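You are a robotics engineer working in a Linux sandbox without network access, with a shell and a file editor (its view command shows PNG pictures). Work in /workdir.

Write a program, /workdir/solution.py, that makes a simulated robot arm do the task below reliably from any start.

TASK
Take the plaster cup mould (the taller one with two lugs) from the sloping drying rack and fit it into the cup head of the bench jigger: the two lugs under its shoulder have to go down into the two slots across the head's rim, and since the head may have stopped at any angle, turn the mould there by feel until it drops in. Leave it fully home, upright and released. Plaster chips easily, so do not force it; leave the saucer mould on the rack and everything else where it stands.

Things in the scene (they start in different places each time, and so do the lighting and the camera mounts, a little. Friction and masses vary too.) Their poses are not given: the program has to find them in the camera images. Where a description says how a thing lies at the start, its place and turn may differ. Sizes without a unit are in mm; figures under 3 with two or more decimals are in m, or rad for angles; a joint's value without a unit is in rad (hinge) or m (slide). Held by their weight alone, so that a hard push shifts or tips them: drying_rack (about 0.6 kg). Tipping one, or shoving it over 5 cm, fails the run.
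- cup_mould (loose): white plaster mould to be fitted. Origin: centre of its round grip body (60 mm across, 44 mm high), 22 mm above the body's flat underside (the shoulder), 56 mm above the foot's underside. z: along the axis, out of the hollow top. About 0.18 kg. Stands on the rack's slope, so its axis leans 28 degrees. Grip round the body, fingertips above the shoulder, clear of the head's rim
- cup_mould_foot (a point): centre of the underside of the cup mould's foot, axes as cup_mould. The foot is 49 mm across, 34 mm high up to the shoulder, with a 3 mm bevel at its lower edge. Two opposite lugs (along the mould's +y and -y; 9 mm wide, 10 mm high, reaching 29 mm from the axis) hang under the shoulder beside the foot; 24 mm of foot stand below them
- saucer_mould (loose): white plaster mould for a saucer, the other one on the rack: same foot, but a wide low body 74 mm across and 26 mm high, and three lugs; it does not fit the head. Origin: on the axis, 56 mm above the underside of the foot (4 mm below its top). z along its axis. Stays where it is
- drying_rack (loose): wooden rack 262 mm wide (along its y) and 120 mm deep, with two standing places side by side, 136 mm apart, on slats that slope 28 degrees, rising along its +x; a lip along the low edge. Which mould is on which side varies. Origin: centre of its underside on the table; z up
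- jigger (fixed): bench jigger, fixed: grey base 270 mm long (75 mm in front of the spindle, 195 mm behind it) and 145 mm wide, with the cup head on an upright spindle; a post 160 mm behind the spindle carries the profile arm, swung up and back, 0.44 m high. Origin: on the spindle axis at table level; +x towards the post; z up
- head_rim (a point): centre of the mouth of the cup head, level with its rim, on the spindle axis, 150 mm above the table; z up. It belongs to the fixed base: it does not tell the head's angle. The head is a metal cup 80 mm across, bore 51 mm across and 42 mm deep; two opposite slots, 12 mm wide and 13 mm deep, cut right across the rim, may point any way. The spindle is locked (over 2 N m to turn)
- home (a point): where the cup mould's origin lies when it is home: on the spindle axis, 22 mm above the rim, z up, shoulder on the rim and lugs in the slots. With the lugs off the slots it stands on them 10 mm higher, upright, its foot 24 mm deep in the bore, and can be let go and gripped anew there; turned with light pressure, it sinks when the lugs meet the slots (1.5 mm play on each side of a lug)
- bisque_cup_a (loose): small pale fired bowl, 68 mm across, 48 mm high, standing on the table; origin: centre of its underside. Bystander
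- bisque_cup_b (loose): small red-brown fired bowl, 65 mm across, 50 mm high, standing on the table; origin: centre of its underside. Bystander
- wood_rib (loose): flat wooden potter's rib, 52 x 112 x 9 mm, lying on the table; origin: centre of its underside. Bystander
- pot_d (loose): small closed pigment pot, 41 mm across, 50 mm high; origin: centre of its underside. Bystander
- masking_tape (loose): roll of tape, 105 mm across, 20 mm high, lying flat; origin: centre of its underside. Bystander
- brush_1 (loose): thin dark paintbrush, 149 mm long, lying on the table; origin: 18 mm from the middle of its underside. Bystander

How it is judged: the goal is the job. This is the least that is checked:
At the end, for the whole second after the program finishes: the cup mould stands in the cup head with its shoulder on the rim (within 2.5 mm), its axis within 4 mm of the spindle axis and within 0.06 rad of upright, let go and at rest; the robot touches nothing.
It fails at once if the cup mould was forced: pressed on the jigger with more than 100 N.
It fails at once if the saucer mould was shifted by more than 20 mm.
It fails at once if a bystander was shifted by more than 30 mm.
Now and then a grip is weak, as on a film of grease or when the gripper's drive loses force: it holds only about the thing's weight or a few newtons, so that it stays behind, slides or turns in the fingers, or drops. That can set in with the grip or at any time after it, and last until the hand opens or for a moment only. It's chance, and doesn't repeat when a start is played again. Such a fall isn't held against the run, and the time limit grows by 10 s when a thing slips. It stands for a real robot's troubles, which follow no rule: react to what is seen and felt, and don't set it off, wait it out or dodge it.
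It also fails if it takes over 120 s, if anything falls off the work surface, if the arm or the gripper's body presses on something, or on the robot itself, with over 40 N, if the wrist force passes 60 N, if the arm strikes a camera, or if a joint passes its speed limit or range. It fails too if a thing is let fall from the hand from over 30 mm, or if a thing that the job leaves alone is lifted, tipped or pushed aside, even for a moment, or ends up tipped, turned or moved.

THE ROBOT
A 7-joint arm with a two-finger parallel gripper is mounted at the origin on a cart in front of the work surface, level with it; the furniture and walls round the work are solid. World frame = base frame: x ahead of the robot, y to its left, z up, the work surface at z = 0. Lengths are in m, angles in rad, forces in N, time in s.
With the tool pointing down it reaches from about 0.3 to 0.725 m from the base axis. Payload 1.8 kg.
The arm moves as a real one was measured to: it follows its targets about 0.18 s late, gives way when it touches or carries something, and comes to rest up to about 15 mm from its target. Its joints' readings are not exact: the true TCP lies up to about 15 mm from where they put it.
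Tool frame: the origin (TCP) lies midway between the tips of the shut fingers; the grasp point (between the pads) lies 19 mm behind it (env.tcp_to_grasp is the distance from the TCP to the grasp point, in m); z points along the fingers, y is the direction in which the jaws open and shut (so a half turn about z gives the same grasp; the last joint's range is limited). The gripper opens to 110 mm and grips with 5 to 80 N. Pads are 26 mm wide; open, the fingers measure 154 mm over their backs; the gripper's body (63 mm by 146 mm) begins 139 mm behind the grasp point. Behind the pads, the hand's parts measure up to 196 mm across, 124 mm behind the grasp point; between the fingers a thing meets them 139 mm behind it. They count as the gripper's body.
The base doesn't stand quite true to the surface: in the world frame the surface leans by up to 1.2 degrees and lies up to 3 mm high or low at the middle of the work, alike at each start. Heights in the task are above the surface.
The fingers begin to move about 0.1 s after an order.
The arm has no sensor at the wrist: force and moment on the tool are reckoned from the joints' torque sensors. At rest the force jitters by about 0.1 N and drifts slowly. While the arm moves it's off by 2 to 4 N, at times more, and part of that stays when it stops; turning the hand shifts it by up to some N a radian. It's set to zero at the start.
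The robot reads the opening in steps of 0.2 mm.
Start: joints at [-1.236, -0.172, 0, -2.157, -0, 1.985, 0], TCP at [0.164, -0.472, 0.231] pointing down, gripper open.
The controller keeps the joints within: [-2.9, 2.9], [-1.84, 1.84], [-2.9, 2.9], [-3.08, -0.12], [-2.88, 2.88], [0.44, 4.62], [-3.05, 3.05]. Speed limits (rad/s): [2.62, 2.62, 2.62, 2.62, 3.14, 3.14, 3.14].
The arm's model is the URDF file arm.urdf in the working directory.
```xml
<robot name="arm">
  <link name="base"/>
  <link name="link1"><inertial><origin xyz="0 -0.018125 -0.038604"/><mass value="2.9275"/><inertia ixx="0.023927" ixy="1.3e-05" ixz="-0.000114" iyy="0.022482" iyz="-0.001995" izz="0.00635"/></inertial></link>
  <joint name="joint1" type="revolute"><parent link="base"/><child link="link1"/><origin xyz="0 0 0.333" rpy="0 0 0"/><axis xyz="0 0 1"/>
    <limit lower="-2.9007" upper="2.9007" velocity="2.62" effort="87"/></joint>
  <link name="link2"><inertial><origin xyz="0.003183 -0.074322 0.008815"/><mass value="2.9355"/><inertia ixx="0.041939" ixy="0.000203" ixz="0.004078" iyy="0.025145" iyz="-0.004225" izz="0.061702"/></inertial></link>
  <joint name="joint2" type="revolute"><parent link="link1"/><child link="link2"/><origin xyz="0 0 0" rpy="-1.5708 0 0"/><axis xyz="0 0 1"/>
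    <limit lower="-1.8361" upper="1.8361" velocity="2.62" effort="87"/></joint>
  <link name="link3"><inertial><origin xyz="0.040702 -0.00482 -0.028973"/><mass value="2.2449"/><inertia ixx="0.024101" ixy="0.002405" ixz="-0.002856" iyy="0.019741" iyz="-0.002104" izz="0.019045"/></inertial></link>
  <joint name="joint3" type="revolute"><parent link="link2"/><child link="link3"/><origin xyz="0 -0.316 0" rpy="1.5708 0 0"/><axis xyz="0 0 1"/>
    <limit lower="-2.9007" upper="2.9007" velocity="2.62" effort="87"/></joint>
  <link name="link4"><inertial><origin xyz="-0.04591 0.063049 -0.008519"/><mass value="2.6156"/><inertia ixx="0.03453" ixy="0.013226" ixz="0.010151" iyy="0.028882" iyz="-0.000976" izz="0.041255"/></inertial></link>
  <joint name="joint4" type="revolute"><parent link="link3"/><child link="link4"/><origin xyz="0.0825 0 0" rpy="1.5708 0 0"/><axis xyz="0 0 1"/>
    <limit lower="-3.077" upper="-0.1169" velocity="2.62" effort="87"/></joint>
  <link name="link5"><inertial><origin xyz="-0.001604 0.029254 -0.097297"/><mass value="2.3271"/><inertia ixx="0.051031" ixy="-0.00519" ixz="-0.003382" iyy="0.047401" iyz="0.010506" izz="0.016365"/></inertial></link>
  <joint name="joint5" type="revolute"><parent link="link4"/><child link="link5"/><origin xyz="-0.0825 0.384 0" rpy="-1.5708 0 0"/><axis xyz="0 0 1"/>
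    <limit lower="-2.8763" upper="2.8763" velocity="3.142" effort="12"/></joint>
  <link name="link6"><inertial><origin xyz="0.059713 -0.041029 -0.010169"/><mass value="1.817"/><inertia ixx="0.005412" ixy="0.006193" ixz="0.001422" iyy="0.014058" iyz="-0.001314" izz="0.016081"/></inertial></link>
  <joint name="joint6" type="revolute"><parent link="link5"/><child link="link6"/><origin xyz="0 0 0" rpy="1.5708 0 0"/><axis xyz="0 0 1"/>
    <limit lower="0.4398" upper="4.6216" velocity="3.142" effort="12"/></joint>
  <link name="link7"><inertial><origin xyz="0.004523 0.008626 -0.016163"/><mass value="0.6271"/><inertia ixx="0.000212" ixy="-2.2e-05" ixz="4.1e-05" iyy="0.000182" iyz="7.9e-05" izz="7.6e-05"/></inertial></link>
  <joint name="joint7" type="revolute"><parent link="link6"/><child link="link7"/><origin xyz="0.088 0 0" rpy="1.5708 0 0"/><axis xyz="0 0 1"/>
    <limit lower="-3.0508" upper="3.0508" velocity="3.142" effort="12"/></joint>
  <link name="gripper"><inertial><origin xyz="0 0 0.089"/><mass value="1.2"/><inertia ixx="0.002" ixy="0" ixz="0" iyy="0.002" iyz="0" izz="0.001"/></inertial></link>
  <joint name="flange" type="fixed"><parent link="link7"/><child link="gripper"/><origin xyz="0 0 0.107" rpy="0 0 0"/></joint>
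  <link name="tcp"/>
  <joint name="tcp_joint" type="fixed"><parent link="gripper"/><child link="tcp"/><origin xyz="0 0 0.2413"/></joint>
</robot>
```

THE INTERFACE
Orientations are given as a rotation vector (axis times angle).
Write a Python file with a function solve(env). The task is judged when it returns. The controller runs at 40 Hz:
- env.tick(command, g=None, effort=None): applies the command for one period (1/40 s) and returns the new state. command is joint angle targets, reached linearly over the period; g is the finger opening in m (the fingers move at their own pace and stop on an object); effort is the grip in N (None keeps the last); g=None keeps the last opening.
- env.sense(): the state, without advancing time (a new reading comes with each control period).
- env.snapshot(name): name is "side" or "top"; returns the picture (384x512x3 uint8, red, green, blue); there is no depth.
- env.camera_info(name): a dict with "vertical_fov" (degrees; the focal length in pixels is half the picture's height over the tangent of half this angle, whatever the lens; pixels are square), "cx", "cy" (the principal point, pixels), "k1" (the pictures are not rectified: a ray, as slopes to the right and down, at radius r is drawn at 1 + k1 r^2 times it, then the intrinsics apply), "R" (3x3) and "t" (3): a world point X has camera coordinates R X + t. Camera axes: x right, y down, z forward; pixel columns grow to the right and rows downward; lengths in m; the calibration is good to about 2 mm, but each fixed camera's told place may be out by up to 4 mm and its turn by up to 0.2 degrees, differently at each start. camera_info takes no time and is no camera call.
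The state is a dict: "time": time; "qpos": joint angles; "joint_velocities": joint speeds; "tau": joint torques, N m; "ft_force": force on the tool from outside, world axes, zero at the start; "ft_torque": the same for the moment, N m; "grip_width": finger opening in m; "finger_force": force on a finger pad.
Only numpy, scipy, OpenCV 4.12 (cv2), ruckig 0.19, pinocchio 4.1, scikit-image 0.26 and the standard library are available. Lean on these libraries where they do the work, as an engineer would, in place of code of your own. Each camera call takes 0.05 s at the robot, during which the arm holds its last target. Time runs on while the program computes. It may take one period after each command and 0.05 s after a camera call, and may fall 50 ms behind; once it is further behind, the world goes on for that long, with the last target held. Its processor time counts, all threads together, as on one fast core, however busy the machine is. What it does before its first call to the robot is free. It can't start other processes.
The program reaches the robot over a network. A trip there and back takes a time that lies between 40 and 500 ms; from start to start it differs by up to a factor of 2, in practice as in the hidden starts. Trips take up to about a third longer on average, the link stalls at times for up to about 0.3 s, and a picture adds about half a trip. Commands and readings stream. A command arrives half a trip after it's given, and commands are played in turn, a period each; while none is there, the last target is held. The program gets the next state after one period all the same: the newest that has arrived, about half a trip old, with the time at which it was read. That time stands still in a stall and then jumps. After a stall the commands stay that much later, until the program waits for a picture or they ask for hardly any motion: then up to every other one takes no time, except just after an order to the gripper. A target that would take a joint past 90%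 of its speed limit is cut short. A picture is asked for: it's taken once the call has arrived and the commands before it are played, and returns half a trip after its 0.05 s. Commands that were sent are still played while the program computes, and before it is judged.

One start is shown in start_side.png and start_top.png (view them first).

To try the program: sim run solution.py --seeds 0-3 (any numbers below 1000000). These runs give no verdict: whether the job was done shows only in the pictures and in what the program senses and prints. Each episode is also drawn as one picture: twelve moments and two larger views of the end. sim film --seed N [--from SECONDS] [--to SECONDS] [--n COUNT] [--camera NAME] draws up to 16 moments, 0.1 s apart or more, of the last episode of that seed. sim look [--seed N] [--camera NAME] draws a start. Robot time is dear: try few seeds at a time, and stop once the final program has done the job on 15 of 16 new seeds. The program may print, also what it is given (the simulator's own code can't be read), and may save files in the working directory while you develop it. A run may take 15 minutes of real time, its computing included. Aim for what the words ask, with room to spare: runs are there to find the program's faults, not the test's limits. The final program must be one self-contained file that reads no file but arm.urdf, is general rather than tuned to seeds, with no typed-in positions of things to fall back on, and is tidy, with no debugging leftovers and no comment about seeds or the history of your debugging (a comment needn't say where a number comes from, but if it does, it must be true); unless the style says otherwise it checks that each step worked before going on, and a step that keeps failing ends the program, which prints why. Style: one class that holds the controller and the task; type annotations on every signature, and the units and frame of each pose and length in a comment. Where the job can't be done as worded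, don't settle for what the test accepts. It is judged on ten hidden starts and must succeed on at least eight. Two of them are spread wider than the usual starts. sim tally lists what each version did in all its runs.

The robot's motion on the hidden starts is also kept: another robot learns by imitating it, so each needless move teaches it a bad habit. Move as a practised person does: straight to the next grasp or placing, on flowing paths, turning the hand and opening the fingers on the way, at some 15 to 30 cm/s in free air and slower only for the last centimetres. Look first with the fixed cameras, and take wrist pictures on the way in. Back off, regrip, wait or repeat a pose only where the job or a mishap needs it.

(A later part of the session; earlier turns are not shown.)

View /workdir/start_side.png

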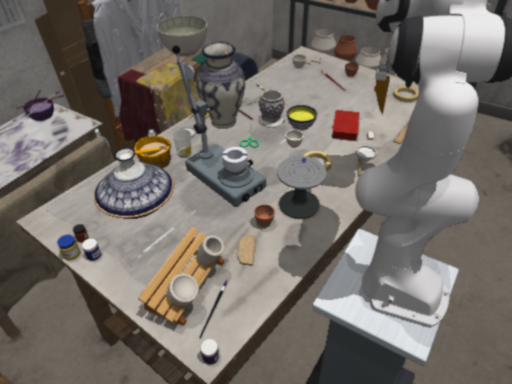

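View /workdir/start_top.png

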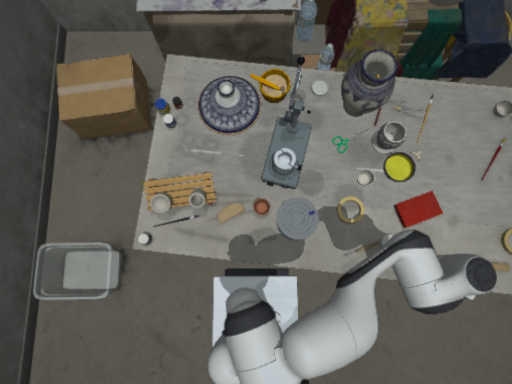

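```bash
cd /workdir; cp solution.py dev/solution_v3.py; cat > solution.py <<'E'
"""Takes the cup mould from the drying rack and fits it into the cup head of the jigger.

Lengths are in m, angles in rad, forces in N, moments in N m, times in s, places in pictures in px.
Frames: world (the arm's base); hand (origin at the TCP, z along the fingers, y along the jaws);
mould (origin at the centre of the grip body, z out of the hollow top); rack (origin under its
centre, x up the slope).
"""
from __future__ import annotations

from collections import Counter
from collections.abc import Callable, Sequence
from typing import Any

import cv2
import numpy as np
import pinocchio as pin
import ruckig
from scipy import ndimage
from scipy.interpolate import BSpline, CubicSpline, PchipInterpolator
from scipy.optimize import least_squares
from scipy.spatial.transform import Rotation
from skimage.feature import peak_local_max

Array = np.ndarray
Outline = tuple[Array, Array]  # points (m) and their unit tangents, both n x 3, in one frame
Step = Callable[[], "Step | None"]  # a step of the task gives the next, or None when all is done

PERIOD = 1 / 40  # s
X, Y, Z = np.eye(3)
CAMERAS = ("side", "top")

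# The arm acts as springs at its joints plus a spring at its flange, with dry friction in the joints.
JOINT_LOW = np.array([-2.9, -1.84, -2.9, -3.07, -2.87, 0.44, -3.05])  # rad
JOINT_HIGH = np.array([2.9, 1.84, 2.9, -0.12, 2.87, 4.62, 3.05])  # rad
JOINT_STIFFNESS = np.array([40.0, 30.0, 50.0, 25.0, 35.0, 25.0, 10.0])  # N m/rad
JOINT_DAMPING = np.array([7.0, 6.9, 7.5, 6.6, 4.2, 2.9, 1.7])  # N m s/rad
JOINT_FRICTION = np.array([0.74, 1.07, 0.65, 1.16, 1.0, 0.5, 0.48])  # N m
JOINT_BIAS = np.array([0.1, -0.15, 0.05, -0.05, 0.0, 0.02, -0.1])  # N m
JOINT_EASE = np.array([1, 1, 1, 1, 1, 1, 30])  # how readily each joint is used in short moves
ROTOR_INERTIA = 0.15  # kg m^2
FLANGE_STIFFNESS = np.repeat([380.0, 12.0], 3)  # N/m, N m/rad
FLANGE_DAMPING = np.repeat([37.0, 1.7], 3)  # N s/m, N m s/rad

# Calibration of the cell: true joint angles less their readings, and the table's plane in the world frame.
READING_ERROR = np.array([1.7, 0.0, 4.5, -7.6, 12.6, -11.4, -1.3]) * 1e-3  # rad
TABLE_HEIGHT = 0.009  # m, at the base's axis
UP = np.array([0.0147, 0.0128, 1.0]) / np.linalg.norm([0.0147, 0.0128, 1.0])  # the table's normal

# The mould, in its own frame, m.
BODY_RADIUS, HOLLOW_RADIUS, FOOT_RADIUS = 0.030, 0.021, 0.0245
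TOP, SHOULDER, SOLE = 0.022, -0.022, -0.056
LUG_HEIGHT = 0.010
ON_LUGS = SOLE - SHOULDER + LUG_HEIGHT  # m from the rim up to the sole, while the lugs stand on the rim
MOULD_WEIGHT = 1.8  # N
# The rack, in its own frame, m: the end of the slats' high edge, and each mould's top in the place at +y.
RACK_EDGE = np.array([0.054, 0.131, 0.083])
CUP_PLACE = np.array([-0.0515, 0.068, 0.120])
SAUCER_PLACE = np.array([-0.043, 0.068, 0.104])
SLOPE = np.radians(28)
# Outer and inner radii of the rings that the cameras see, m.
CUP_RING, SAUCER_RING, HEAD_RING = (BODY_RADIUS, HOLLOW_RADIUS), (0.037, 0.029), (0.040, 0.0255)
RIM_HEIGHT = 0.150  # m above the table
REACH = (0.28, 0.76)  # m from the base's axis, between which the head is looked for
# The hand as the cameras see it, hand frame, m: each finger is a wedge, the wrist's dark cap is a disc.
FINGER_HALF_WIDTH = 0.0126
FINGER_PROFILE = ((0.0, -0.003), (0.004, -0.003), (0.039, -0.088), (0.0, -0.088))  # out from the pad, along z
CAP_CENTRE, CAP_RADIUS = np.array([-0.0007, -0.0012, -0.4206]), 0.033  # with the last joint at zero

GRIP_DEPTH = 0.012  # m, of the fingertips below the mould's origin
AJAR = 0.096  # m between the pads, to pass round the mould
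CARRY_GRIP = 30.0  # N
TURN_GRIP = 13.0  # N, so light that the mould turns in the fingers before a lug is strained
PRESS = 5.0  # N down the spindle while turning
FAST, NEAR, SLOW = 0.28, 0.13, 0.05  # m/s: in free air, near things, into contact
JOINT_RATE = 1.2  # rad/s
TURN_RATES = (0.35, 0.7)  # rad/s, where the slots are expected and beyond
TRAVEL_HEIGHT = 0.25  # m above the table, for the TCP
HOVER = 0.050  # m from the rim up to the sole, where hand and mould are checked before going in
LEAN = 0.07  # rad, of the mould as it enters the bore
LEAD = 0.2  # rad, by which the lugs are set down short of the slots
# Where to aim beside the bore at each try: m, across and along the side camera's line of sight.
AIMS = np.array([[0, 0, 0], [-4, 0, 0], [-1, -5, 0], [-1, 5, 0], [5, 0, 0], [0, 0, 0]]) * 1e-3
TRIES = len(AIMS)  # of any one step
LAST_STEP_BY = 105.0  # s


class MouldFitter:
    """The arm's controller, the measurements in the pictures and the task."""

    def __init__(self, env: Any) -> None:
        cv2.setNumThreads(0)
        self.env = env
        self.model = pin.buildModelFromUrdf("arm.urdf")
        self.data = self.model.createData()
        self.tcp, self.flange = (self.model.getFrameId(name) for name in ("tcp", "gripper"))
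        self.cameras = {name: env.camera_info(name) for name in CAMERAS}
        self.state = env.sense()

        self.reference = np.array(self.state["qpos"])  # rad, the joint readings wanted now
        self.rate = np.zeros(7)  # rad/s, of the reference
        self.acceleration = np.zeros(7)  # rad/s^2, of the reference
        self.sliding = np.zeros(7)  # -1 to 1, the way each joint moved last
        self.push = np.zeros(3)  # N, world frame, that the hand is to exert
        self.eased_push = np.zeros(3)  # N, world frame
        self.opening, self.effort = AJAR, CARRY_GRIP  # m, N

        # The unknowns, which are fitted to all sightings together:
        #   joints     true angles less readings (rad)
        #   side, top  error of the camera's place (m, world frame) and turn (rad, camera frame)
        #   head       centre of the rim (m, world frame)
        #   mould      its origin before it was gripped (m, world frame)
        #   slip       its shift along the hand's x and z (m) and its pitch (rad) since then
        self.estimate: dict[str, Array] = {}
        self.priors: dict[str, tuple[Array, Array]] = {}  # expected value and spread
        self.evidence: list[tuple[str, Callable[[], Array]]] = []  # an unknown, and misfits in spreads
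        self.expect("joints", READING_ERROR, np.full(7, 0.002))
        for name in CAMERAS:
            self.expect(name, np.zeros(6), np.repeat([0.0025, 0.0015], 3))

        self.tries: Counter[str] = Counter()  # of each step
        self.start_joints = self.reference.copy()  # rad; here the arm hides neither rack nor head
        self.grasp_joints = self.reference.copy()  # rad, the readings when the fingers closed
        self.rack_place = pin.SE3.Identity()  # world frame, m: the mould's top as it stands on the rack
        self.mould_axes = np.eye(3)  # world frame, before it was gripped
        self.slots = 0.0  # rad, their bearing in the world frame
        self.entry_yaw = 0.0  # rad, world frame, with which the mould is to go in
        self.way_round = 1.0  # sign of the turn about the spindle that leads on to the slots

    # ------------------------------------------------------------------ geometry

    @staticmethod
    def wrap(angle: float, period: float) -> float:
        """The angle (rad) brought to within half a period of zero."""
        return (angle + period / 2) % period - period / 2

    @staticmethod
    def shifted(pose: pin.SE3, shift: Array) -> pin.SE3:
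        """A pose moved by a shift (both world frame, m)."""
        return pin.SE3(pose.rotation, pose.translation + shift)

    @staticmethod
    def upright(yaw: float) -> Array:
        """Axes in the world frame with z along the table's normal, turned about it by yaw (rad)."""
        return pin.exp3(np.cross(Z, UP)) @ pin.exp3(yaw * Z)

    @staticmethod
    def above_table(points: Array, height: float) -> Array:
        """Points (world frame, m) moved along z to a height (m) above the table."""
        return points + Z * ((TABLE_HEIGHT + height - points @ UP) / UP[2])[..., None]

    def hand(self, joints: Array | None = None) -> pin.SE3:
        """The hand's pose (world frame, m) for joint readings (rad; by default the newest)."""
        joints = self.state["qpos"] if joints is None else joints
        pin.framesForwardKinematics(self.model, self.data, joints + self.estimate["joints"])
        return self.data.oMf[self.tcp].copy()

    def jacobian(self, joints: Array, frame: int) -> Array:
        """A frame's 6 x 7 Jacobian in world axes, at joints (rad)."""
        return pin.computeFrameJacobian(self.model, self.data, joints, frame, pin.LOCAL_WORLD_ALIGNED).copy()

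    def pose_error(self, goal: pin.SE3, joints: Array) -> Array:
        """Shift (m) and turn (rad) from the hand at joints (rad) to a goal, all in the world frame."""
        hand = self.hand(joints)
        return np.r_[goal.translation - hand.translation, pin.log3(goal.rotation @ hand.rotation.T)]

    def nearest_joints(self, goal: pin.SE3, joints: Array) -> Array:
        """The joints (rad) nearest to those given that put the hand at a goal (world frame, m)."""
        for _ in range(12):
            error = self.pose_error(goal, joints)
            if np.abs(error).max() < 1e-5:
                break
            jacobian = self.jacobian(joints, self.tcp)
            eased = jacobian * JOINT_EASE
            step = eased.T @ np.linalg.solve(eased @ jacobian.T + 1e-5 * np.eye(6), error)
            joints = joints + step / max(1.0, np.abs(step).max() / 0.3)
        return joints

    def posture(self, goal: pin.SE3) -> Array | None:
        """Joints (rad) for a hand pose (world frame, m), with little roll in them; None if out of range."""
        bearing = np.arctan2(goal.translation[1], goal.translation[0])
        twist = self.wrap(bearing - np.arctan2(goal.rotation[1, 0], goal.rotation[0, 0]), 2 * np.pi)
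        weights = np.repeat([100.0, 30.0], 3)
        rough = least_squares(lambda q: np.r_[weights * self.pose_error(goal, q), q[2], 0.7 * q[4]],
                              [bearing, -0.2, 0.0, -2.4, 0.0, 2.4, twist], xtol=1e-3, max_nfev=30)
        joints = self.nearest_joints(goal, rough.x)
        room = min((joints - JOINT_LOW).min(), (JOINT_HIGH - joints).min())
        return joints if room > 0.09 and np.abs(self.pose_error(goal, joints)).max() < 1e-3 else None

    # ------------------------------------------------------------------ motion

    def tick(self, joints: Array) -> None:
        """Spends a period moving the reference to joints (rad); the command leads it against lag and friction."""
        rate = (joints - self.reference) / PERIOD
        self.acceleration += 0.5 * ((rate - self.rate) / PERIOD - self.acceleration)
        self.sliding = np.clip(self.sliding + np.clip(rate * PERIOD / 0.001, -0.4, 0.4), -1, 1)
        self.eased_push += 0.2 * (self.push - self.eased_push)
        self.reference, self.rate = joints, rate
        flange = self.jacobian(joints, self.flange)
        torque = (pin.rnea(self.model, self.data, joints, rate, self.acceleration)
                  - pin.computeGeneralizedGravity(self.model, self.data, joints)
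                  + ROTOR_INERTIA * self.acceleration
                  + JOINT_DAMPING * rate + (flange.T * FLANGE_DAMPING) @ flange @ rate
                  + JOINT_FRICTION * self.sliding + JOINT_BIAS
                  + self.jacobian(joints, self.tcp)[:3].T @ self.eased_push)
        stiffness = np.diag(JOINT_STIFFNESS) + (flange.T * FLANGE_STIFFNESS) @ flange
        command = np.clip(joints + np.linalg.solve(stiffness, torque), JOINT_LOW, JOINT_HIGH)
        self.state = self.env.tick(command, self.opening, self.effort)

    def swing(self, goal: Array, via: Sequence[Array]) -> Array:
        """A long path of joints (rad) to a goal (rad), the TCP drawn towards points (world frame, m) on the way."""
        corners = np.array([self.hand(self.reference).translation, *via, self.hand(goal).translation])
        degree = min(3, len(corners) - 1)
        knots = np.r_[np.zeros(degree), np.linspace(0, 1, len(corners) - degree + 1), np.ones(degree)]
        points = BSpline(knots, corners, degree)(np.linspace(0, 1, 30))
        along = np.r_[0, np.cumsum(np.linalg.norm(np.diff(points, axis=0), axis=1) + 1e-6)]
        share = along[:, None] / along[-1]
        blend = self.reference + share ** 2 * (3 - 2 * share) * (goal - self.reference)
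        return np.array([self.nearest_joints(pin.SE3(self.hand(q).rotation, p), q) for p, q in zip(points, blend)])

    def glide(self, joints: Array, poses: Sequence[pin.SE3]) -> Array:
        """A short path of joints (rad) from those given through hand poses (world frame, m)."""
        start = self.hand(joints)
        stations = [np.r_[pose.translation, pin.log3(pose.rotation @ start.rotation.T)] for pose in (start, *poses)]
        along = np.r_[0, np.cumsum(np.linalg.norm(np.diff(stations, axis=0)[:, :3], axis=1) + 1e-3)]
        path = [joints]
        for station in PchipInterpolator(along, stations)(np.linspace(0, along[-1], 8 * len(poses))[1:]):
            path.append(self.nearest_joints(pin.SE3(pin.exp3(station[3:]) @ start.rotation, station[:3]), path[-1]))
        return np.array(path)

    def follow(self, path: Array, speeds: dict[float, float], stop: Callable[[], bool] = lambda: False) -> bool:
        """Runs along a path of joints (rad); brakes and returns False as soon as stop() says so.

        The TCP's speeds (m/s) are given by its distance (m, rising) from the path's end.
        """
        if (path < JOINT_LOW).any() or (path > JOINT_HIGH).any():
            raise RuntimeError("a move would take a joint past its range")
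        steps = np.linalg.norm(np.diff([self.hand(q).translation for q in path], axis=0), axis=1) + 1e-6
        speed = np.interp(steps.sum() - np.cumsum(steps), list(speeds), list(speeds.values()))
        spans = ((steps / speed) ** 4 + ((np.diff(path, axis=0) / JOINT_RATE) ** 4).sum(axis=1)) ** 0.25
        clock = np.r_[0, np.cumsum(spans)]  # s at full pace; ruckig eases the pace in and out
        joints_at = CubicSpline(clock, path)
        easing = ruckig.InputParameter(1)
        easing.target_position = [clock[-1]]
        easing.max_velocity, easing.max_acceleration, easing.max_jerk = [1.0], [2.5], [14.0]
        timer, now = ruckig.Ruckig(1, PERIOD), ruckig.OutputParameter(1)
        stopped, running = False, True
        while running:
            running = timer.update(easing, now) == ruckig.Result.Working
            now.pass_to_input(easing)
            self.tick(joints_at(np.clip(now.new_position[0], 0, clock[-1])))
            if not stopped and stop():
                stopped = True
                easing.control_interface = ruckig.ControlInterface.Velocity
        return not stopped

    def move(self, goal: pin.SE3, speed: float) -> None:
        """Moves the hand straight to a pose (world frame, m) at a speed (m/s)."""
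        self.follow(self.glide(self.reference, [goal]), {0.0: speed})

    def route(self, goal: Array) -> list[Array]:
        """Points (world frame, m) that draw the TCP round the base and over things on its way to a goal."""
        start = self.hand(self.reference).translation
        if np.linalg.norm((goal - start)[:2]) < 0.1:
            return []
        middle = (start + goal) * [1, 1, 0]
        middle *= (np.linalg.norm(start[:2]) + np.linalg.norm(goal[:2])) / 2 / np.linalg.norm(middle)
        return [self.above_table(p, TRAVEL_HEIGHT) for p in (start, middle, goal) if p[2] < TRAVEL_HEIGHT - 0.04]

    def wait(self, done: Callable[[], bool], limit: float) -> bool:
        """Holds the reference until done() or for the limit (s); returns done()."""
        for _ in range(round(limit / PERIOD)):
            if done():
                break
            self.tick(self.reference)
        return done()

    # ------------------------------------------------------------------ estimation

    def expect(self, name: str, value: Array, spread: Sequence[float] | Array) -> None:
        """Sets up an unknown afresh, with the value and the spread expected of it."""
        self.estimate[name] = np.array(value, float)
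        self.priors[name] = (np.array(value, float), np.asarray(spread))
        self.evidence = [item for item in self.evidence if item[0] != name]

    def sighted(self, name: str, camera: str, point: Callable[[], Array], shift: Array, spread: float) -> None:
        """Notes, as evidence on an unknown, that a point (world frame, m) shows a shift (px) off its place."""
        pixel = self.project(camera, point()) + shift
        self.evidence.append((name, lambda: (self.project(camera, point()) - pixel) / spread))

    def reconcile(self) -> None:
        """Fits the unknowns to all the evidence."""
        names = list(self.priors)
        mean, spread = (np.concatenate([self.priors[name][k] for name in names]) for k in (0, 1))
        cuts = np.cumsum([len(self.estimate[name]) for name in names])[:-1]

        def misfit(scaled: Array) -> Array:
            self.estimate.update(zip(names, np.split(mean + spread * scaled, cuts)))
            return np.concatenate([scaled, *(item() for _, item in self.evidence)])

        start = (np.concatenate([self.estimate[name] for name in names]) - mean) / spread
        misfit(least_squares(misfit, start, method="lm", xtol=0.02, ftol=0.02).x)

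    def expect_mould(self, pose: pin.SE3, spread: Sequence[float]) -> None:
        """Forgets where the mould was and expects it at a pose, give or take a spread (world frame, m)."""
        self.mould_axes = pose.rotation.copy()
        self.expect("mould", pose.translation, spread)
        self.expect("slip", np.zeros(3), [0.0007, 0.001, 0.015])

    def expect_in_head(self, height: float) -> None:
        """Expects the mould upright in the head, a height (m) above home, with its y along the jaws."""
        jaws = self.hand(self.reference).rotation[:, 1]
        axes = self.upright(np.arctan2(jaws[0], -jaws[1]))
        self.expect_mould(pin.SE3(axes, self.estimate["head"] + (height - SHOULDER) * UP), [0.001] * 3)

    def mould(self) -> pin.SE3:
        """The mould's pose (world frame, m) before it was gripped."""
        return pin.SE3(self.mould_axes, self.estimate["mould"])

    def held(self) -> pin.SE3:
        """The mould's pose in the hand frame (m). The pads centre it and leave it free only to pitch."""
        gripped = self.hand(self.grasp_joints).inverse() * self.mould()
        along_x, along_z, pitch = self.estimate["slip"]
        pitch += np.arctan2(-gripped.rotation[0, 2], -gripped.rotation[2, 2])
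        origin = gripped.translation * [1, 0, 1] + [along_x, 0, along_z]
        return pin.SE3(pin.exp3(pitch * Y) @ pin.exp3(np.pi * X), origin)

    def sole_height(self) -> float:
        """Height (m) of the held mould's sole above the rim, by the newest readings."""
        return float(((self.hand() * self.held()).act(SOLE * Z) - self.estimate["head"]) @ UP)

    # ------------------------------------------------------------------ picture tools

    def look(self, camera: str) -> Array:
        """A picture as floats, less its haze. The state is brought up to date."""
        picture = self.env.snapshot(camera)
        self.state = self.env.sense()
        black = np.float32(np.percentile(picture[::2, ::2, 2], 0.1))
        return np.maximum(picture.astype(np.float32) - black, 0)

    def eye(self, camera: str) -> Array:
        """A camera's place (world frame, m)."""
        info = self.cameras[camera]
        return self.estimate[camera][:3] - np.asarray(info["R"]).T @ info["t"]

    def project(self, camera: str, points: Array) -> Array:
        """Where points (world frame, m) show in a camera (px)."""
        info = self.cameras[camera]
        local = (points - self.eye(camera)) @ (pin.exp3(self.estimate[camera][3:]) @ info["R"]).T
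        slopes = local[..., :2] / local[..., 2:]
        focal = 384 / 2 / np.tan(np.radians(info["vertical_fov"]) / 2)
        return [info["cx"], info["cy"]] + focal * slopes * (1 + info["k1"] * (slopes ** 2).sum(-1, keepdims=True))

    def trace(self, camera: str, outline: Outline, axes: Array, origin: Array) -> tuple[Array, Array]:
        """Pixels and picture normals of an outline at one pose or many (world frame, m).

        The normals point outwards where the outline runs anticlockwise as the camera sees it.
        """
        points, tangents = (part @ np.swapaxes(axes, -1, -2) for part in outline)
        points = points + origin[..., None, :]
        pixels = self.project(camera, points)
        along = self.project(camera, points + 1e-3 * tangents) - pixels
        return pixels, along[..., ::-1] * [-1, 1] / np.linalg.norm(along, axis=-1, keepdims=True)

    def plan_view(self, camera: str, picture: Array, height: float, cell: float) -> tuple[Array, Array]:
        """A picture redrawn in cells (m) at a height (m) above the table, and their places (world frame, m)."""
        xs, ys = np.arange(0.1, 0.85, cell), np.arange(-0.6, 0.6, cell)
        grid = self.above_table(np.stack(np.broadcast_arrays(xs[:, None], ys, 0.0), axis=-1), height)
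        return self.sample(picture, self.project(camera, grid)), grid

    @staticmethod
    def sample(picture: Array, pixels: Array) -> Array:
        """The picture's values at pixels."""
        where = pixels.reshape(-1, pixels.shape[-2], 2).astype(np.float32)
        values = cv2.remap(picture, where, None, cv2.INTER_LINEAR, borderMode=cv2.BORDER_REPLICATE)
        return values.reshape(pixels.shape[:-1] + picture.shape[2:])

    def contrast(self, picture: Array, pixels: Array, normals: Array) -> Array:
        """By how much the picture is brighter just inside an outline than just outside it."""
        return self.sample(picture, pixels - 0.7 * normals) - self.sample(picture, pixels + 0.7 * normals)

    def edge_strength(self, picture: Array, pixels: Array, normals: Array) -> Array:
        """How much the colour changes across an outline, either way, on a compressed scale."""
        change = self.contrast(picture, pixels, normals)
        return np.arcsinh(np.sqrt(np.einsum("...k,...k", change, change) / 3) / 10)

    @staticmethod
    def search(score: Callable[[Array], Array], centre: Sequence[float] | Array, reach: Sequence[float],
               counts: Sequence[int], rounds: int = 5) -> tuple[Array, float]:
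        """The best parameters on a grid about the centre, then on ever finer ones, and their score."""
        best, span, count = np.array(centre, float), np.array(reach, float), np.array(counts)
        for _ in range(rounds):
            axes = [np.linspace(b - s, b + s, n) for b, s, n in zip(best, span, count)]
            grid = np.stack(np.meshgrid(*axes), axis=-1).reshape(-1, len(best))
            scores = score(grid)
            best, span, count = grid[scores.argmax()], 2 * span / (count - 1), np.full(len(best), 5)
        return best, float(scores.max())

    @staticmethod
    def arc(radius: float, height: float, count: int = 48, start: float = 0.0, sweep: float = 2 * np.pi) -> Outline:
        """An arc about the z axis of a thing's own frame; radius and height in m, angles in rad."""
        angles = start + sweep * (np.arange(count) + 0.5) / count
        outward = np.c_[np.cos(angles), np.sin(angles), np.zeros(count)]
        return radius * outward + height * Z, np.cross(Z, outward)

    @staticmethod
    def line(start: Array, end: Array, count: int) -> Outline:
        """A straight outline between two points of a thing's own frame (m)."""
        points = start + (np.arange(count)[:, None] + 0.5) / count * (end - start)
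        return points, np.tile((end - start) / np.linalg.norm(end - start), (count, 1))

    @staticmethod
    def join(*parts: Outline) -> Outline:
        """Several outlines as one."""
        return np.vstack([part[0] for part in parts]), np.vstack([part[1] for part in parts])

    def fit_ring(self, camera: str, picture: Array, pose: pin.SE3, radii: tuple[float, float]) -> tuple[Array, float]:
        """Shift (px) and score of a bright flat ring with radii (m) near a pose (world frame, m)."""
        outer, inner = (self.trace(camera, self.arc(r, 0.0), pose.rotation, pose.translation) for r in radii)
        green = cv2.extractChannel(picture, 1)

        def score(shifts: Array) -> Array:
            rim = self.edge_strength(picture, outer[0] + shifts[:, None], outer[1])
            hollow = np.arcsinh(-self.contrast(green, inner[0] + shifts[:, None], inner[1]) / 10)
            return (rim + hollow).mean(axis=-1) / 2

        return self.search(score, [0, 0], [6, 6], [19, 19])

    # ------------------------------------------------------------------ finding the things

    def spot_rack(self, picture: Array) -> tuple[Array, float]:
        """The rack's rough origin (world frame, m) and yaw (rad), from its colour in a top picture."""
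        red, green, blue = cv2.split(picture + 4)
        hue = (green - blue) / np.maximum(red - blue, 1)
        wood = np.clip((0.75 - blue / red) / 0.15, 0, 1) * np.clip((0.33 - np.abs(hue - 0.55)) / 0.1, 0, 1)
        cell = 0.008  # m
        view, grid = self.plan_view("top", cv2.GaussianBlur(wood, (0, 0), 1.0), 0.065, cell)
        offsets = np.stack(np.mgrid[-22:23, -22:23], axis=-1) * cell
        matches = []
        for yaw in np.radians(np.arange(0, 360, 6)):
            x, y = np.moveaxis(offsets @ pin.exp3(yaw * Z)[:2, :2], -1, 0)  # rack frame, m
            beyond = np.maximum(np.abs(x) - RACK_EDGE[0], np.abs(y) - RACK_EDGE[1])
            moulds = np.hypot(x + 0.035, np.abs(y) - CUP_PLACE[1]) < BODY_RADIUS
            slats, border = (beyond < 0) & ~moulds, (beyond > 0) & (beyond < 0.021)
            kernel = slats / slats.sum() - 0.7 * border / border.sum() - 0.3 * moulds / moulds.sum()
            response = cv2.filter2D(view, -1, kernel.astype(np.float32), borderType=cv2.BORDER_CONSTANT)
            matches.append((response.max(), grid.reshape(-1, 3)[response.argmax()], yaw))
        quality, centre, yaw = max(matches, key=lambda match: match[0])
        if quality < 0.3:
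            raise RuntimeError("the drying rack is not to be seen")
        return self.above_table(centre, 0.0), yaw

    def find_rack(self, pictures: dict[str, Array]) -> pin.SE3:
        """The rack's pose (world frame, m), from the edges of its slats in both cameras."""
        origin, yaw = self.spot_rack(pictures["top"])
        axes = self.upright(yaw)
        left, right = RACK_EDGE, RACK_EDGE * [1, -1, 1]
        down = -0.08 * (X + np.tan(SLOPE) * Z)
        outline = self.join(self.line(right + down, right, 16), self.line(right, left, 48),
                            self.line(left, left + down, 16))
        fits = []
        for camera, picture in pictures.items():
            warmth = 1 - (picture[..., 2] + 4) / (picture[..., 0] + 4)

            def score(offsets: Array) -> Array:
                turned = axes @ Rotation.from_rotvec(offsets[:, 2:] * Z).as_matrix()
                traced = self.trace(camera, outline, turned, origin + offsets[:, :2] @ axes[:, :2].T)
                return self.contrast(warmth, *traced).mean(axis=-1)

            fits.append(self.search(score, [0, 0, 0], [0.018, 0.015, 0.08], [13, 9, 9], 4)[0])
        x, y, turn = np.mean(fits, axis=0)
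        return pin.SE3(self.upright(yaw + turn), origin + axes @ [x, y, 0])

    def find_mould(self, pictures: dict[str, Array]) -> None:
        """Finds which of the rack's two places holds the cup mould."""
        rack, lean = self.find_rack(pictures), pin.exp3(-SLOPE * Y)
        layouts = []
        for side in (-1, 1):
            cup = rack * pin.SE3(lean, CUP_PLACE * [1, side, 1])
            saucer = rack * pin.SE3(lean, SAUCER_PLACE * [1, -side, 1])
            scores = [self.fit_ring(camera, picture, *ring)[1] for camera, picture in pictures.items()
                      for ring in ((cup, CUP_RING), (saucer, SAUCER_RING))]
            layouts.append((sum(scores), cup))
        self.rack_place = max(layouts, key=lambda layout: layout[0])[1]
        if not self.sight_on_rack(pictures, 0.8):
            raise RuntimeError("the cup mould is not to be seen on the rack")

    def sight_on_rack(self, pictures: dict[str, Array], least_score: float) -> bool:
        """Whether the mould's top shows at its place on the rack; if so, notes just where."""
        fits = {name: self.fit_ring(name, picture, self.rack_place, CUP_RING) for name, picture in pictures.items()}
        if min(score for _, score in fits.values()) < least_score:
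            return False
        self.expect_mould(self.rack_place * pin.SE3(np.eye(3), -TOP * Z), [0.05, 0.05, 0.0012])
        for camera, (shift, _) in fits.items():
            self.sighted("mould", camera, lambda: self.mould().act(TOP * Z), shift, 0.2)
        return True

    def find_head(self, pictures: dict[str, Array]) -> None:
        """Finds the bright ring that both cameras see at the rim's height, and notes where it shows."""
        cell = 0.004  # m
        radius = np.hypot(*np.mgrid[-14:15, -14:15]) * cell
        bands = ((0.014, 0.023, -0.5), (0.027, 0.038, 1.0), (0.043, 0.052, -0.5))  # radii (m) and weight
        kernel = np.zeros(radius.shape, np.float32)
        for inner, outer, weight in bands:
            band = (inner < radius) & (radius < outer)
            kernel[band] = weight / band.sum()
        responses = []
        for camera, picture in pictures.items():
            view, grid = self.plan_view(camera, np.log(picture[..., 2] + 20), RIM_HEIGHT, cell)
            responses.append(ndimage.maximum_filter(cv2.filter2D(view, -1, kernel), 5))
        distance = np.linalg.norm(grid[..., :2], axis=-1)
        both = ndimage.gaussian_filter(np.minimum(*responses), 1) * (REACH[0] < distance) * (distance < REACH[1])
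        candidates = []
        for row, column in peak_local_max(both, min_distance=8, num_peaks=6, exclude_border=False):
            pose = pin.SE3(self.upright(0.0), grid[row, column])
            fits = {camera: self.fit_ring(camera, picture, pose, HEAD_RING) for camera, picture in pictures.items()}
            candidates.append((min(score for _, score in fits.values()), pose, fits))
        quality, pose, fits = max(candidates, key=lambda candidate: candidate[0], default=(0.0, None, None))
        if quality < 1.05:
            raise RuntimeError("the jigger's head is not to be seen")
        self.expect("head", pose.translation, [0.05, 0.05, 0.0012])
        for camera, (shift, _) in fits.items():
            self.sighted("head", camera, lambda: self.estimate["head"], shift, 0.2)

    def find_slots(self, pictures: dict[str, Array]) -> float:
        """The bearing (rad, world frame, up to a half turn) along which the rim's brightness is broken."""
        count = 120
        circles = np.array([self.arc(radius, 0.0, count)[0] for radius in (0.030, 0.033, 0.036)])
        breaks = np.zeros(count)
        for camera, picture in pictures.items():
            pixels = self.project(camera, circles @ self.upright(0.0).T + self.estimate["head"])
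            rim = self.sample(picture, pixels).mean(axis=(0, 2))
            breaks += 1 - rim / ndimage.grey_closing(rim, 15, mode="wrap")
        folded = ndimage.uniform_filter1d(breaks.reshape(2, -1).sum(axis=0), 7, mode="wrap")
        return (folded.argmax() + 0.5) * 2 * np.pi / count

    # ------------------------------------------------------------------ checking the hand and the mould

    def finger_colour(self, picture: Array) -> Array:
        """1 where a side picture has the fingers' deep orange, falling to 0 elsewhere.

        The fingers give back hardly any blue, so the least blue near them is taken to be glare.
        """
        centre = self.project("side", self.hand().act(-0.04 * Z))
        near = cv2.getRectSubPix(cv2.extractChannel(picture, 2), (41, 41), tuple(centre))
        red, _, blue = cv2.split(np.maximum(picture - np.float32(np.percentile(near, 2)), 0) + 3)
        return np.clip((0.38 - blue / red) / 0.2, 0, 1)

    def finger_outline(self) -> Outline:
        """What the side camera sees of the outline (hand frame, m) of the fingers that hold the mould."""
        hand, mould = self.hand(), self.held()
        pad = BODY_RADIUS + 0.0004  # m from the hand's axis
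        edges, sides = [], []
        for side in (-1, 1):
            corners = np.array([[x * FINGER_HALF_WIDTH, side * (pad + y), z]
                                for x in (-1, 1) for y, z in FINGER_PROFILE])
            pixels = self.project("side", corners @ hand.rotation.T + hand.translation)
            hull = cv2.convexHull(pixels.astype(np.float32), returnPoints=False).ravel()
            for end, start in zip(hull, np.roll(hull, -1)):
                count = int(np.linalg.norm(pixels[end] - pixels[start]))
                edges.append(self.line(corners[start], corners[end], count))
                sides += [side] * count
        points, tangents = self.join(*edges)

        sight = hand.actInv(self.eye("side")) - points
        rays = points + np.arange(0.002, 0.3, 0.003)[:, None, None] * sight / np.linalg.norm(sight, axis=1)[:, None]
        x, y, z = np.moveaxis(rays, -1, 0)  # hand frame, m
        u, v, w = np.moveaxis((rays - mould.translation) @ mould.rotation, -1, 0)  # mould frame, m
        in_body = (abs(x) < 0.034) & (abs(y) < 0.076) & (abs(z + 0.198) < 0.043)
        in_holder = (abs(x) < 0.016) & (abs(abs(y) - pad - 0.023) < 0.023) & (abs(z + 0.128) < 0.033)
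        in_other_finger = (abs(x) < 0.016) & (abs(y * sides + pad - 0.2 * z) < 0.005 - 0.2 * z) & (z > -0.1)
        in_mould = (np.hypot(u, v) < BODY_RADIUS - 0.001) & (abs(w) < TOP + 0.006)
        shown = ~(in_body | in_holder | in_other_finger | in_mould).any(axis=0) & (points[:, 2] > -0.07)
        return points[shown], tangents[shown]

    def sight_fingers(self, picture: Array) -> None:
        """Notes where the fingers show in a side picture."""
        hand, joints, outline = self.hand(), np.array(self.state["qpos"]), self.finger_outline()
        pixels, normals = self.trace("side", outline, hand.rotation, hand.translation)
        weights = np.where(np.abs(outline[1][:, 2]) < 0.01, 2.5, 1.0)  # the short edge of a tip counts more
        weights /= weights.sum()
        colour, blue = self.finger_colour(picture), cv2.extractChannel(picture, 2)

        def overlap(shifts: Array) -> Array:
            moved = pixels + shifts[:, None]
            return (self.sample(colour, moved - 1.5 * normals) - self.sample(colour, moved + 0.8 * normals)) @ weights

        def sharpness(shifts: Array) -> Array:
            return np.arcsinh(-self.contrast(blue, pixels + shifts[:, None], normals) / 15) @ weights

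        shift, quality = self.search(overlap, [0, 0], [12, 12], [25, 25], 2)
        if quality > 0.4:
            shift, _ = self.search(sharpness, shift, [1.5, 1.5], [7, 7])
            self.sighted("joints", "side", lambda: self.hand(joints).translation, shift, 0.35)

    def sight_cap(self, picture: Array) -> None:
        """Notes where the wrist's cap shows in a top picture, in which the arm hides the fingers."""
        joints = np.r_[self.state["qpos"][:6], 0.0]
        hand, green = self.hand(joints), cv2.extractChannel(picture, 1)
        pixels, normals = self.trace("top", self.arc(CAP_RADIUS, 0.0), hand.rotation, hand.act(CAP_CENTRE))

        def darkness(shifts: Array) -> Array:  # seen from behind the hand, the normals point inwards
            return np.arcsinh(self.contrast(green, pixels + shifts[:, None], normals) / 15).mean(axis=-1)

        shift, quality = self.search(darkness, [0, 0], [10, 10], [21, 21])
        if quality > 0.8:
            self.sighted("joints", "top", lambda: self.hand(joints).act(CAP_CENTRE), shift, 0.6)

    def mould_outline(self, pose: pin.SE3) -> Outline:
        """The silhouette (mould frame, m) that the side camera sees of the mould at a pose (world frame, m)."""
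        eye = pose.actInv(self.eye("side"))
        bearing = np.arctan2(eye[1], eye[0])
        parts = [self.arc(BODY_RADIUS, TOP, 24, bearing + np.pi / 2, np.pi),
                 self.arc(FOOT_RADIUS - 0.0004, SOLE + 0.0022, 24, bearing - np.pi / 2, np.pi)]
        for side in (-1, 1):
            across = side * pin.exp3(bearing * Z) @ Y
            parts += [self.line(BODY_RADIUS * across + SHOULDER * Z, BODY_RADIUS * across + TOP * Z, 12),
                      self.line(FOOT_RADIUS * across - 0.053 * Z, FOOT_RADIUS * across - 0.035 * Z, 5),
                      self.arc(BODY_RADIUS, SHOULDER, 3, bearing + side * np.pi / 2, -side * 0.6)]
        return self.join(*parts)

    def sight_held(self, picture: Array) -> None:
        """Notes where the held mould shows in a side picture; it may have slid or swung in the fingers."""
        hand, joints, held = self.hand(), np.array(self.state["qpos"]), self.held()
        outline = self.mould_outline(hand * held)
        clear = 1 - cv2.dilate(self.finger_colour(picture), np.ones((5, 5), np.uint8))
        usual = np.array([0.005, 0.005, 0.08])  # m along the hand's x and z, rad of pitch

        def poses(slips: Array) -> tuple[Array, Array]:
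            axes = hand.rotation @ Rotation.from_rotvec(slips[..., 2:] * Y).as_matrix() @ held.rotation
            return axes, (held.translation + slips[..., :2] @ [X, Z]) @ hand.rotation.T + hand.translation

        def score(slips: Array) -> Array:
            pixels, normals = self.trace("side", outline, *poses(slips))
            weights = self.sample(clear, pixels)
            strength = (self.edge_strength(picture, pixels, normals) * weights).sum(-1) / (weights.sum(-1) + 10)
            return strength - 0.15 * np.tanh(((slips / usual) ** 2).sum(-1) / 4)

        slip, quality = self.search(score, [0, 0.012, 0], [0.0125, 0.021, 0.48], [11, 15, 13])
        if quality < 0.6:
            return
        seen = pin.SE3(*poses(slip))
        if (np.abs(slip) > usual).any():
            self.expect("slip", self.estimate["slip"] + slip, [0.004, 0.008, 0.08])
        for height in (0.01, -0.045):  # m, mould frame: a point in the body and one in the foot
            def point(height: float = height) -> Array:
                return (self.hand(joints) * self.held()).act(height * Z)

            shift = self.project("side", seen.act(height * Z)) - self.project("side", point())
            self.sighted("slip", "side", point, shift, 0.45)

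    def height_in_head(self, picture: Array) -> float | None:
        """How far (m) above home a side picture shows the mould in the head; None if it does not show there."""
        home = pin.SE3(self.upright(0.0), self.estimate["head"] - SHOULDER * UP)
        eye = home.actInv(self.eye("side"))
        across = np.cross(Z, eye) / np.linalg.norm(eye[:2])
        flanks = [self.line(flank - 0.01 * Z, flank + TOP * Z, 8) for flank in np.outer([-1, 1], BODY_RADIUS * across)]
        outline = self.join(self.arc(BODY_RADIUS, TOP), self.arc(HOLLOW_RADIUS, TOP, 32), *flanks)

        def score(offsets: Array) -> Array:
            origins = home.translation + offsets @ [across, Z] @ home.rotation.T
            return self.edge_strength(picture, *self.trace("side", outline, home.rotation, origins)).mean(axis=-1)

        (_, height), quality = self.search(score, [0, 0.016], [0.003, 0.0195], [5, 27], 3)
        return float(height) if quality > 0.85 and height > -0.004 else None

    # ------------------------------------------------------------------ the hand's poses and grip

    def grasp_pose(self, pitch: float) -> pin.SE3:
        """Hand pose (world frame, m) round the mould's body, pitched (rad) from its axis about the jaws."""
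        axes, pad = pin.exp3(pitch * Y) @ pin.exp3(np.pi * X), self.env.tcp_to_grasp
        height = pad * np.cos(pitch) + FINGER_HALF_WIDTH * np.sin(pitch) - GRIP_DEPTH  # m, of the grasp point
        return self.mould() * pin.SE3(axes, height * Z + pad * axes[:, 2])

    def facing(self) -> float:
        """The mould's yaw (rad, world frame) over the head that puts the jaws along the side camera's line of sight."""
        sight = self.eye("side") - self.estimate["head"]
        return np.arctan2(sight[1], sight[0]) - np.pi / 2

    def over_head(self, yaw: float, height: float, ahead: float, lean: float) -> pin.SE3:
        """Hand pose (world frame, m) that holds the mould at a yaw (rad), its sole a height (m) above the rim.

        The sole is ahead (m) of the spindle and the mould leans (rad) the same way: across the
        side camera's line of sight, which is the direction in which places are known best.
        """
        forward = self.upright(self.facing()) @ X
        sole = pin.SE3(pin.exp3(lean * np.cross(UP, forward)) @ self.upright(yaw),
                       self.estimate["head"] + height * UP + ahead * forward)
        return sole * pin.SE3(np.eye(3), -SOLE * Z) * self.held().inverse()

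    def hover_pose(self) -> pin.SE3:
        """Hand pose (world frame, m) over the head, turned towards the slots as far as a slip would still show."""
        return self.over_head(np.clip(self.entry_yaw, self.facing() - 0.7, self.facing() + 0.7), HOVER, 0.0, LEAN)

    def gripping(self) -> bool:
        """Whether the fingers are on the mould's body."""
        return abs(self.state["grip_width"] - 0.059) < 0.005

    def grip(self) -> bool:
        """Closes the fingers, anew if the grip feels weak; returns whether they hold the mould's body firmly."""
        for _ in range(3):
            self.opening, self.effort = 0.0, CARRY_GRIP
            self.wait(lambda: self.state["finger_force"] > CARRY_GRIP / 2 or self.state["grip_width"] < 0.05, 1.5)
            self.grasp_joints = np.array(self.state["qpos"])
            if not self.gripping() or self.state["finger_force"] > CARRY_GRIP / 2:
                return self.gripping()
            self.let_go()
        return False

    def let_go(self) -> None:
        """Stops pressing and opens the fingers."""
        self.push, self.opening = np.zeros(3), AJAR
        if not self.wait(lambda: self.state["grip_width"] > 0.066, 3.0):
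            raise RuntimeError("the fingers do not open")

    # ------------------------------------------------------------------ the steps of the task

    def survey(self) -> Step:
        """Finds the mould, the head and its slots."""
        pictures = {camera: self.look(camera) for camera in CAMERAS}
        self.find_mould(pictures)
        self.find_head(pictures)
        self.reconcile()
        self.slots = self.find_slots(pictures)
        return self.pick

    def pick(self) -> Step:
        """Comes down on the mould with the jaws level, as nearly along its axis as the elbow's range allows."""
        for pitch in np.radians(np.arange(0, 29, 4)):
            goal = self.grasp_pose(pitch)
            if (joints := self.posture(goal)) is not None:
                break
        else:
            raise RuntimeError("the cup mould is out of reach")
        above = self.shifted(goal, 0.045 * UP)
        descent = self.glide(joints, [above])[::-1]
        self.follow(np.vstack([self.swing(descent[0], self.route(above.translation)), descent[1:]]),
                    {0.03: NEAR, 0.15: FAST})
        return self.carry if self.grip() else self.recover

    def carry(self) -> Step:
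        """Lifts the mould and brings it over the head, turning it so that its lugs come near the slots."""
        to_slots = self.wrap(self.slots - np.pi / 2 - self.facing(), np.pi)  # on the rack the lugs lie along the jaws
        self.way_round = np.copysign(1.0, to_slots)
        self.entry_yaw = self.facing() + to_slots - self.way_round * LEAD
        goal = self.hover_pose()
        if (joints := self.posture(goal)) is None:
            raise RuntimeError("the jigger's head is out of reach")
        lifted = self.above_table(self.hand(self.reference).translation, TRAVEL_HEIGHT + 0.04)
        self.push = MOULD_WEIGHT * Z
        path = self.swing(joints, [lifted, goal.translation + 0.04 * UP])
        return self.insert if self.follow(path, {0.0: FAST}, lambda: not self.gripping()) else self.recover

    def insert(self) -> Step:
        """Checks hand and mould against the head, and lowers the foot into the bore."""
        picture = self.look("side")
        if not self.gripping():
            return self.recover
        self.sight_fingers(picture)
        self.sight_cap(self.look("top"))
        self.reconcile()
        self.sight_held(picture)
        self.reconcile()

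        # One edge of the foot leads: it dips into the mouth, slides to the wall, and the mould straightens up.
        stations = ((0.012, -0.004, LEAN), (-0.004, -0.004, LEAN), (-0.014, 0.005, LEAN), (ON_LUGS - 0.004, 0.0, 0.0))
        aside = self.upright(self.facing()) @ AIMS[self.tries["insert"] - 1]
        poses = [self.shifted(self.over_head(self.entry_yaw, *station), aside) for station in stations]
        self.follow(self.glide(self.reference, poses), {0.0: SLOW, 0.022: 0.7 * SLOW, 0.04: SLOW, 0.06: NEAR})
        self.wait(lambda: np.abs(self.state["joint_velocities"]).max() < 0.012, 1.5)
        if not self.gripping():
            return self.recover
        if self.sole_height() > ON_LUGS / 2:
            return self.back_off
        held = self.held()
        if held.rotation[2, 2] > -np.cos(0.15) or held.translation[2] > 0.0:  # too askew or too near the tips to turn
            self.let_go()
            self.expect_in_head(LUG_HEIGHT)
            return self.regrip
        return self.turn

    def back_off(self) -> Step:
        """Lifts the mould off the rim, where its foot has caught, for another try."""
        self.push = MOULD_WEIGHT * Z
        self.move(self.hover_pose(), NEAR)
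        return self.insert

    def regrip(self) -> Step:
        """Takes a fresh, straight grip on the mould where it stands in the head."""
        self.move(self.grasp_pose(0.0), NEAR)
        if not self.grip():
            return self.recover
        return self.turn if self.sole_height() < ON_LUGS / 2 else self.back_off

    def turn(self) -> Step:
        """Turns the mould under light pressure until the lugs sink into the slots, and presses it home."""
        self.effort, self.push = TURN_GRIP, -PRESS * UP
        held, rest, idle_moment = self.held(), self.sole_height(), self.state["ft_torque"] @ UP
        start = self.hand(self.reference) * held  # the mould by the reference, world frame, m
        centre, felt = start.translation.copy(), (self.hand() * held).translation  # its origin, world frame, m

        def turned(angle: float, origin: Array) -> pin.SE3:
            return pin.SE3(pin.exp3(angle * UP) @ start.rotation, origin) * held.inverse()

        def caught() -> bool:
            return self.sole_height() < rest - 0.0025 or abs(self.state["ft_torque"] @ UP - idle_moment) > 0.8

        # The last joint turns against the hand's yaw. Where its range is short, the rest is swept on the way back.
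        sweep, room = np.pi + 0.3, JOINT_HIGH[6] - 0.25
        far = np.clip(self.way_round * sweep, self.reference[6] - room, self.reference[6] + room)
        ends = [far] if abs(far) >= sweep else [far, far - self.way_round * sweep]
        angle = rate = 0.0
        while ends and not caught():
            left = ends[0] - angle
            wanted = np.sign(left) * min(TURN_RATES[int(abs(angle) > 2.5 * LEAD)], np.sqrt(2 * abs(left)))
            rate += np.clip(wanted - rate, -2 * PERIOD, 2 * PERIOD)
            angle += rate * PERIOD
            centre += 0.2 * (felt - centre)
            self.sliding[:6] *= 0.5  # leaves the arm free to sink
            self.tick(self.nearest_joints(turned(angle, centre), self.reference))
            if abs(left) < 0.02:
                ends.pop(0)
        if ends:
            # The reference ran on while the news came back: ease the lugs off the slots' walls on the way down.
            overrun = pin.log3(self.hand(self.reference).rotation @ self.hand().rotation.T) @ UP
            self.move(turned(angle - np.clip(overrun, -0.08, 0.08), felt - LUG_HEIGHT * UP), SLOW)
            self.wait(lambda: self.sole_height() < rest - LUG_HEIGHT + 0.0007, 0.8)
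        return self.release

    def release(self) -> Step | None:
        """Lets go, lifts the hand clear and checks in a picture that the mould is home."""
        self.let_go()
        self.move(self.shifted(self.hand(self.reference), 0.09 * UP), 0.2)
        return self.take_stock(self.stand_clear)

    def recover(self) -> Step | None:
        """Opens and lifts the hand after the mould has left it, and looks for the mould."""
        self.let_go()
        hand = self.hand(self.reference)
        clear = self.above_table(hand.translation, TRAVEL_HEIGHT)
        if clear[2] > hand.translation[2] + 0.05:
            self.move(pin.SE3(hand.rotation, clear), FAST)
        return self.take_stock(self.stand_clear)

    def stand_clear(self) -> Step | None:
        """Takes the arm and its shadow out of the view, and looks for the mould once more."""
        self.follow(self.swing(self.start_joints, self.route(self.hand(self.start_joints).translation)), {0.0: FAST})
        return self.take_stock(self.give_up)

    def take_stock(self, otherwise: Step) -> Step | None:
        """The step that is called for by where a side picture shows the mould: in the head or on the rack."""
        picture = self.look("side")
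        height = self.height_in_head(picture)
        if height is None:
            if not self.sight_on_rack({"side": picture}, 1.05):
                return otherwise
            self.reconcile()
            return self.pick
        if height < LUG_HEIGHT / 2:
            return None
        self.expect_in_head(height)
        return self.regrip

    def give_up(self) -> None:
        """Ends the task when the mould is lost."""
        raise RuntimeError("the mould has fallen: it stands neither in the head nor in its place on the rack")

    def run(self) -> None:
        """Runs the steps until the mould is home; raises RuntimeError with the reason if it cannot."""
        step: Step | None = self.survey
        while step is not None:
            name = step.__name__
            self.tries[name] += 1
            if self.tries[name] > TRIES:
                raise RuntimeError(f"the mould is not home after {TRIES} tries of the step '{name}'")
            if self.state["time"] > LAST_STEP_BY and step != self.release:
                raise RuntimeError(f"there is no time left for the step '{name}'")
            step = step()


def solve(env: Any) -> None:
    """Does the task, or prints why it could not."""
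    try:
        MouldFitter(env).run()
    except RuntimeError as reason:
        print(f"Stopped: {reason}.")
    else:
        print("The mould is home.")
E
awk 'length>120' solution.py
python - <<'E'
s=open('/workdir/solution.py').read()
a="""        self.move(self.grasp_pose(0.0), NEAR)
        if not self.grip():"""
b="""        goal = self.grasp_pose(0.0)
        if via := self.route(goal.translation):
            joints = self.posture(goal)
"""
print(a in s)
E
```

```text
True
```

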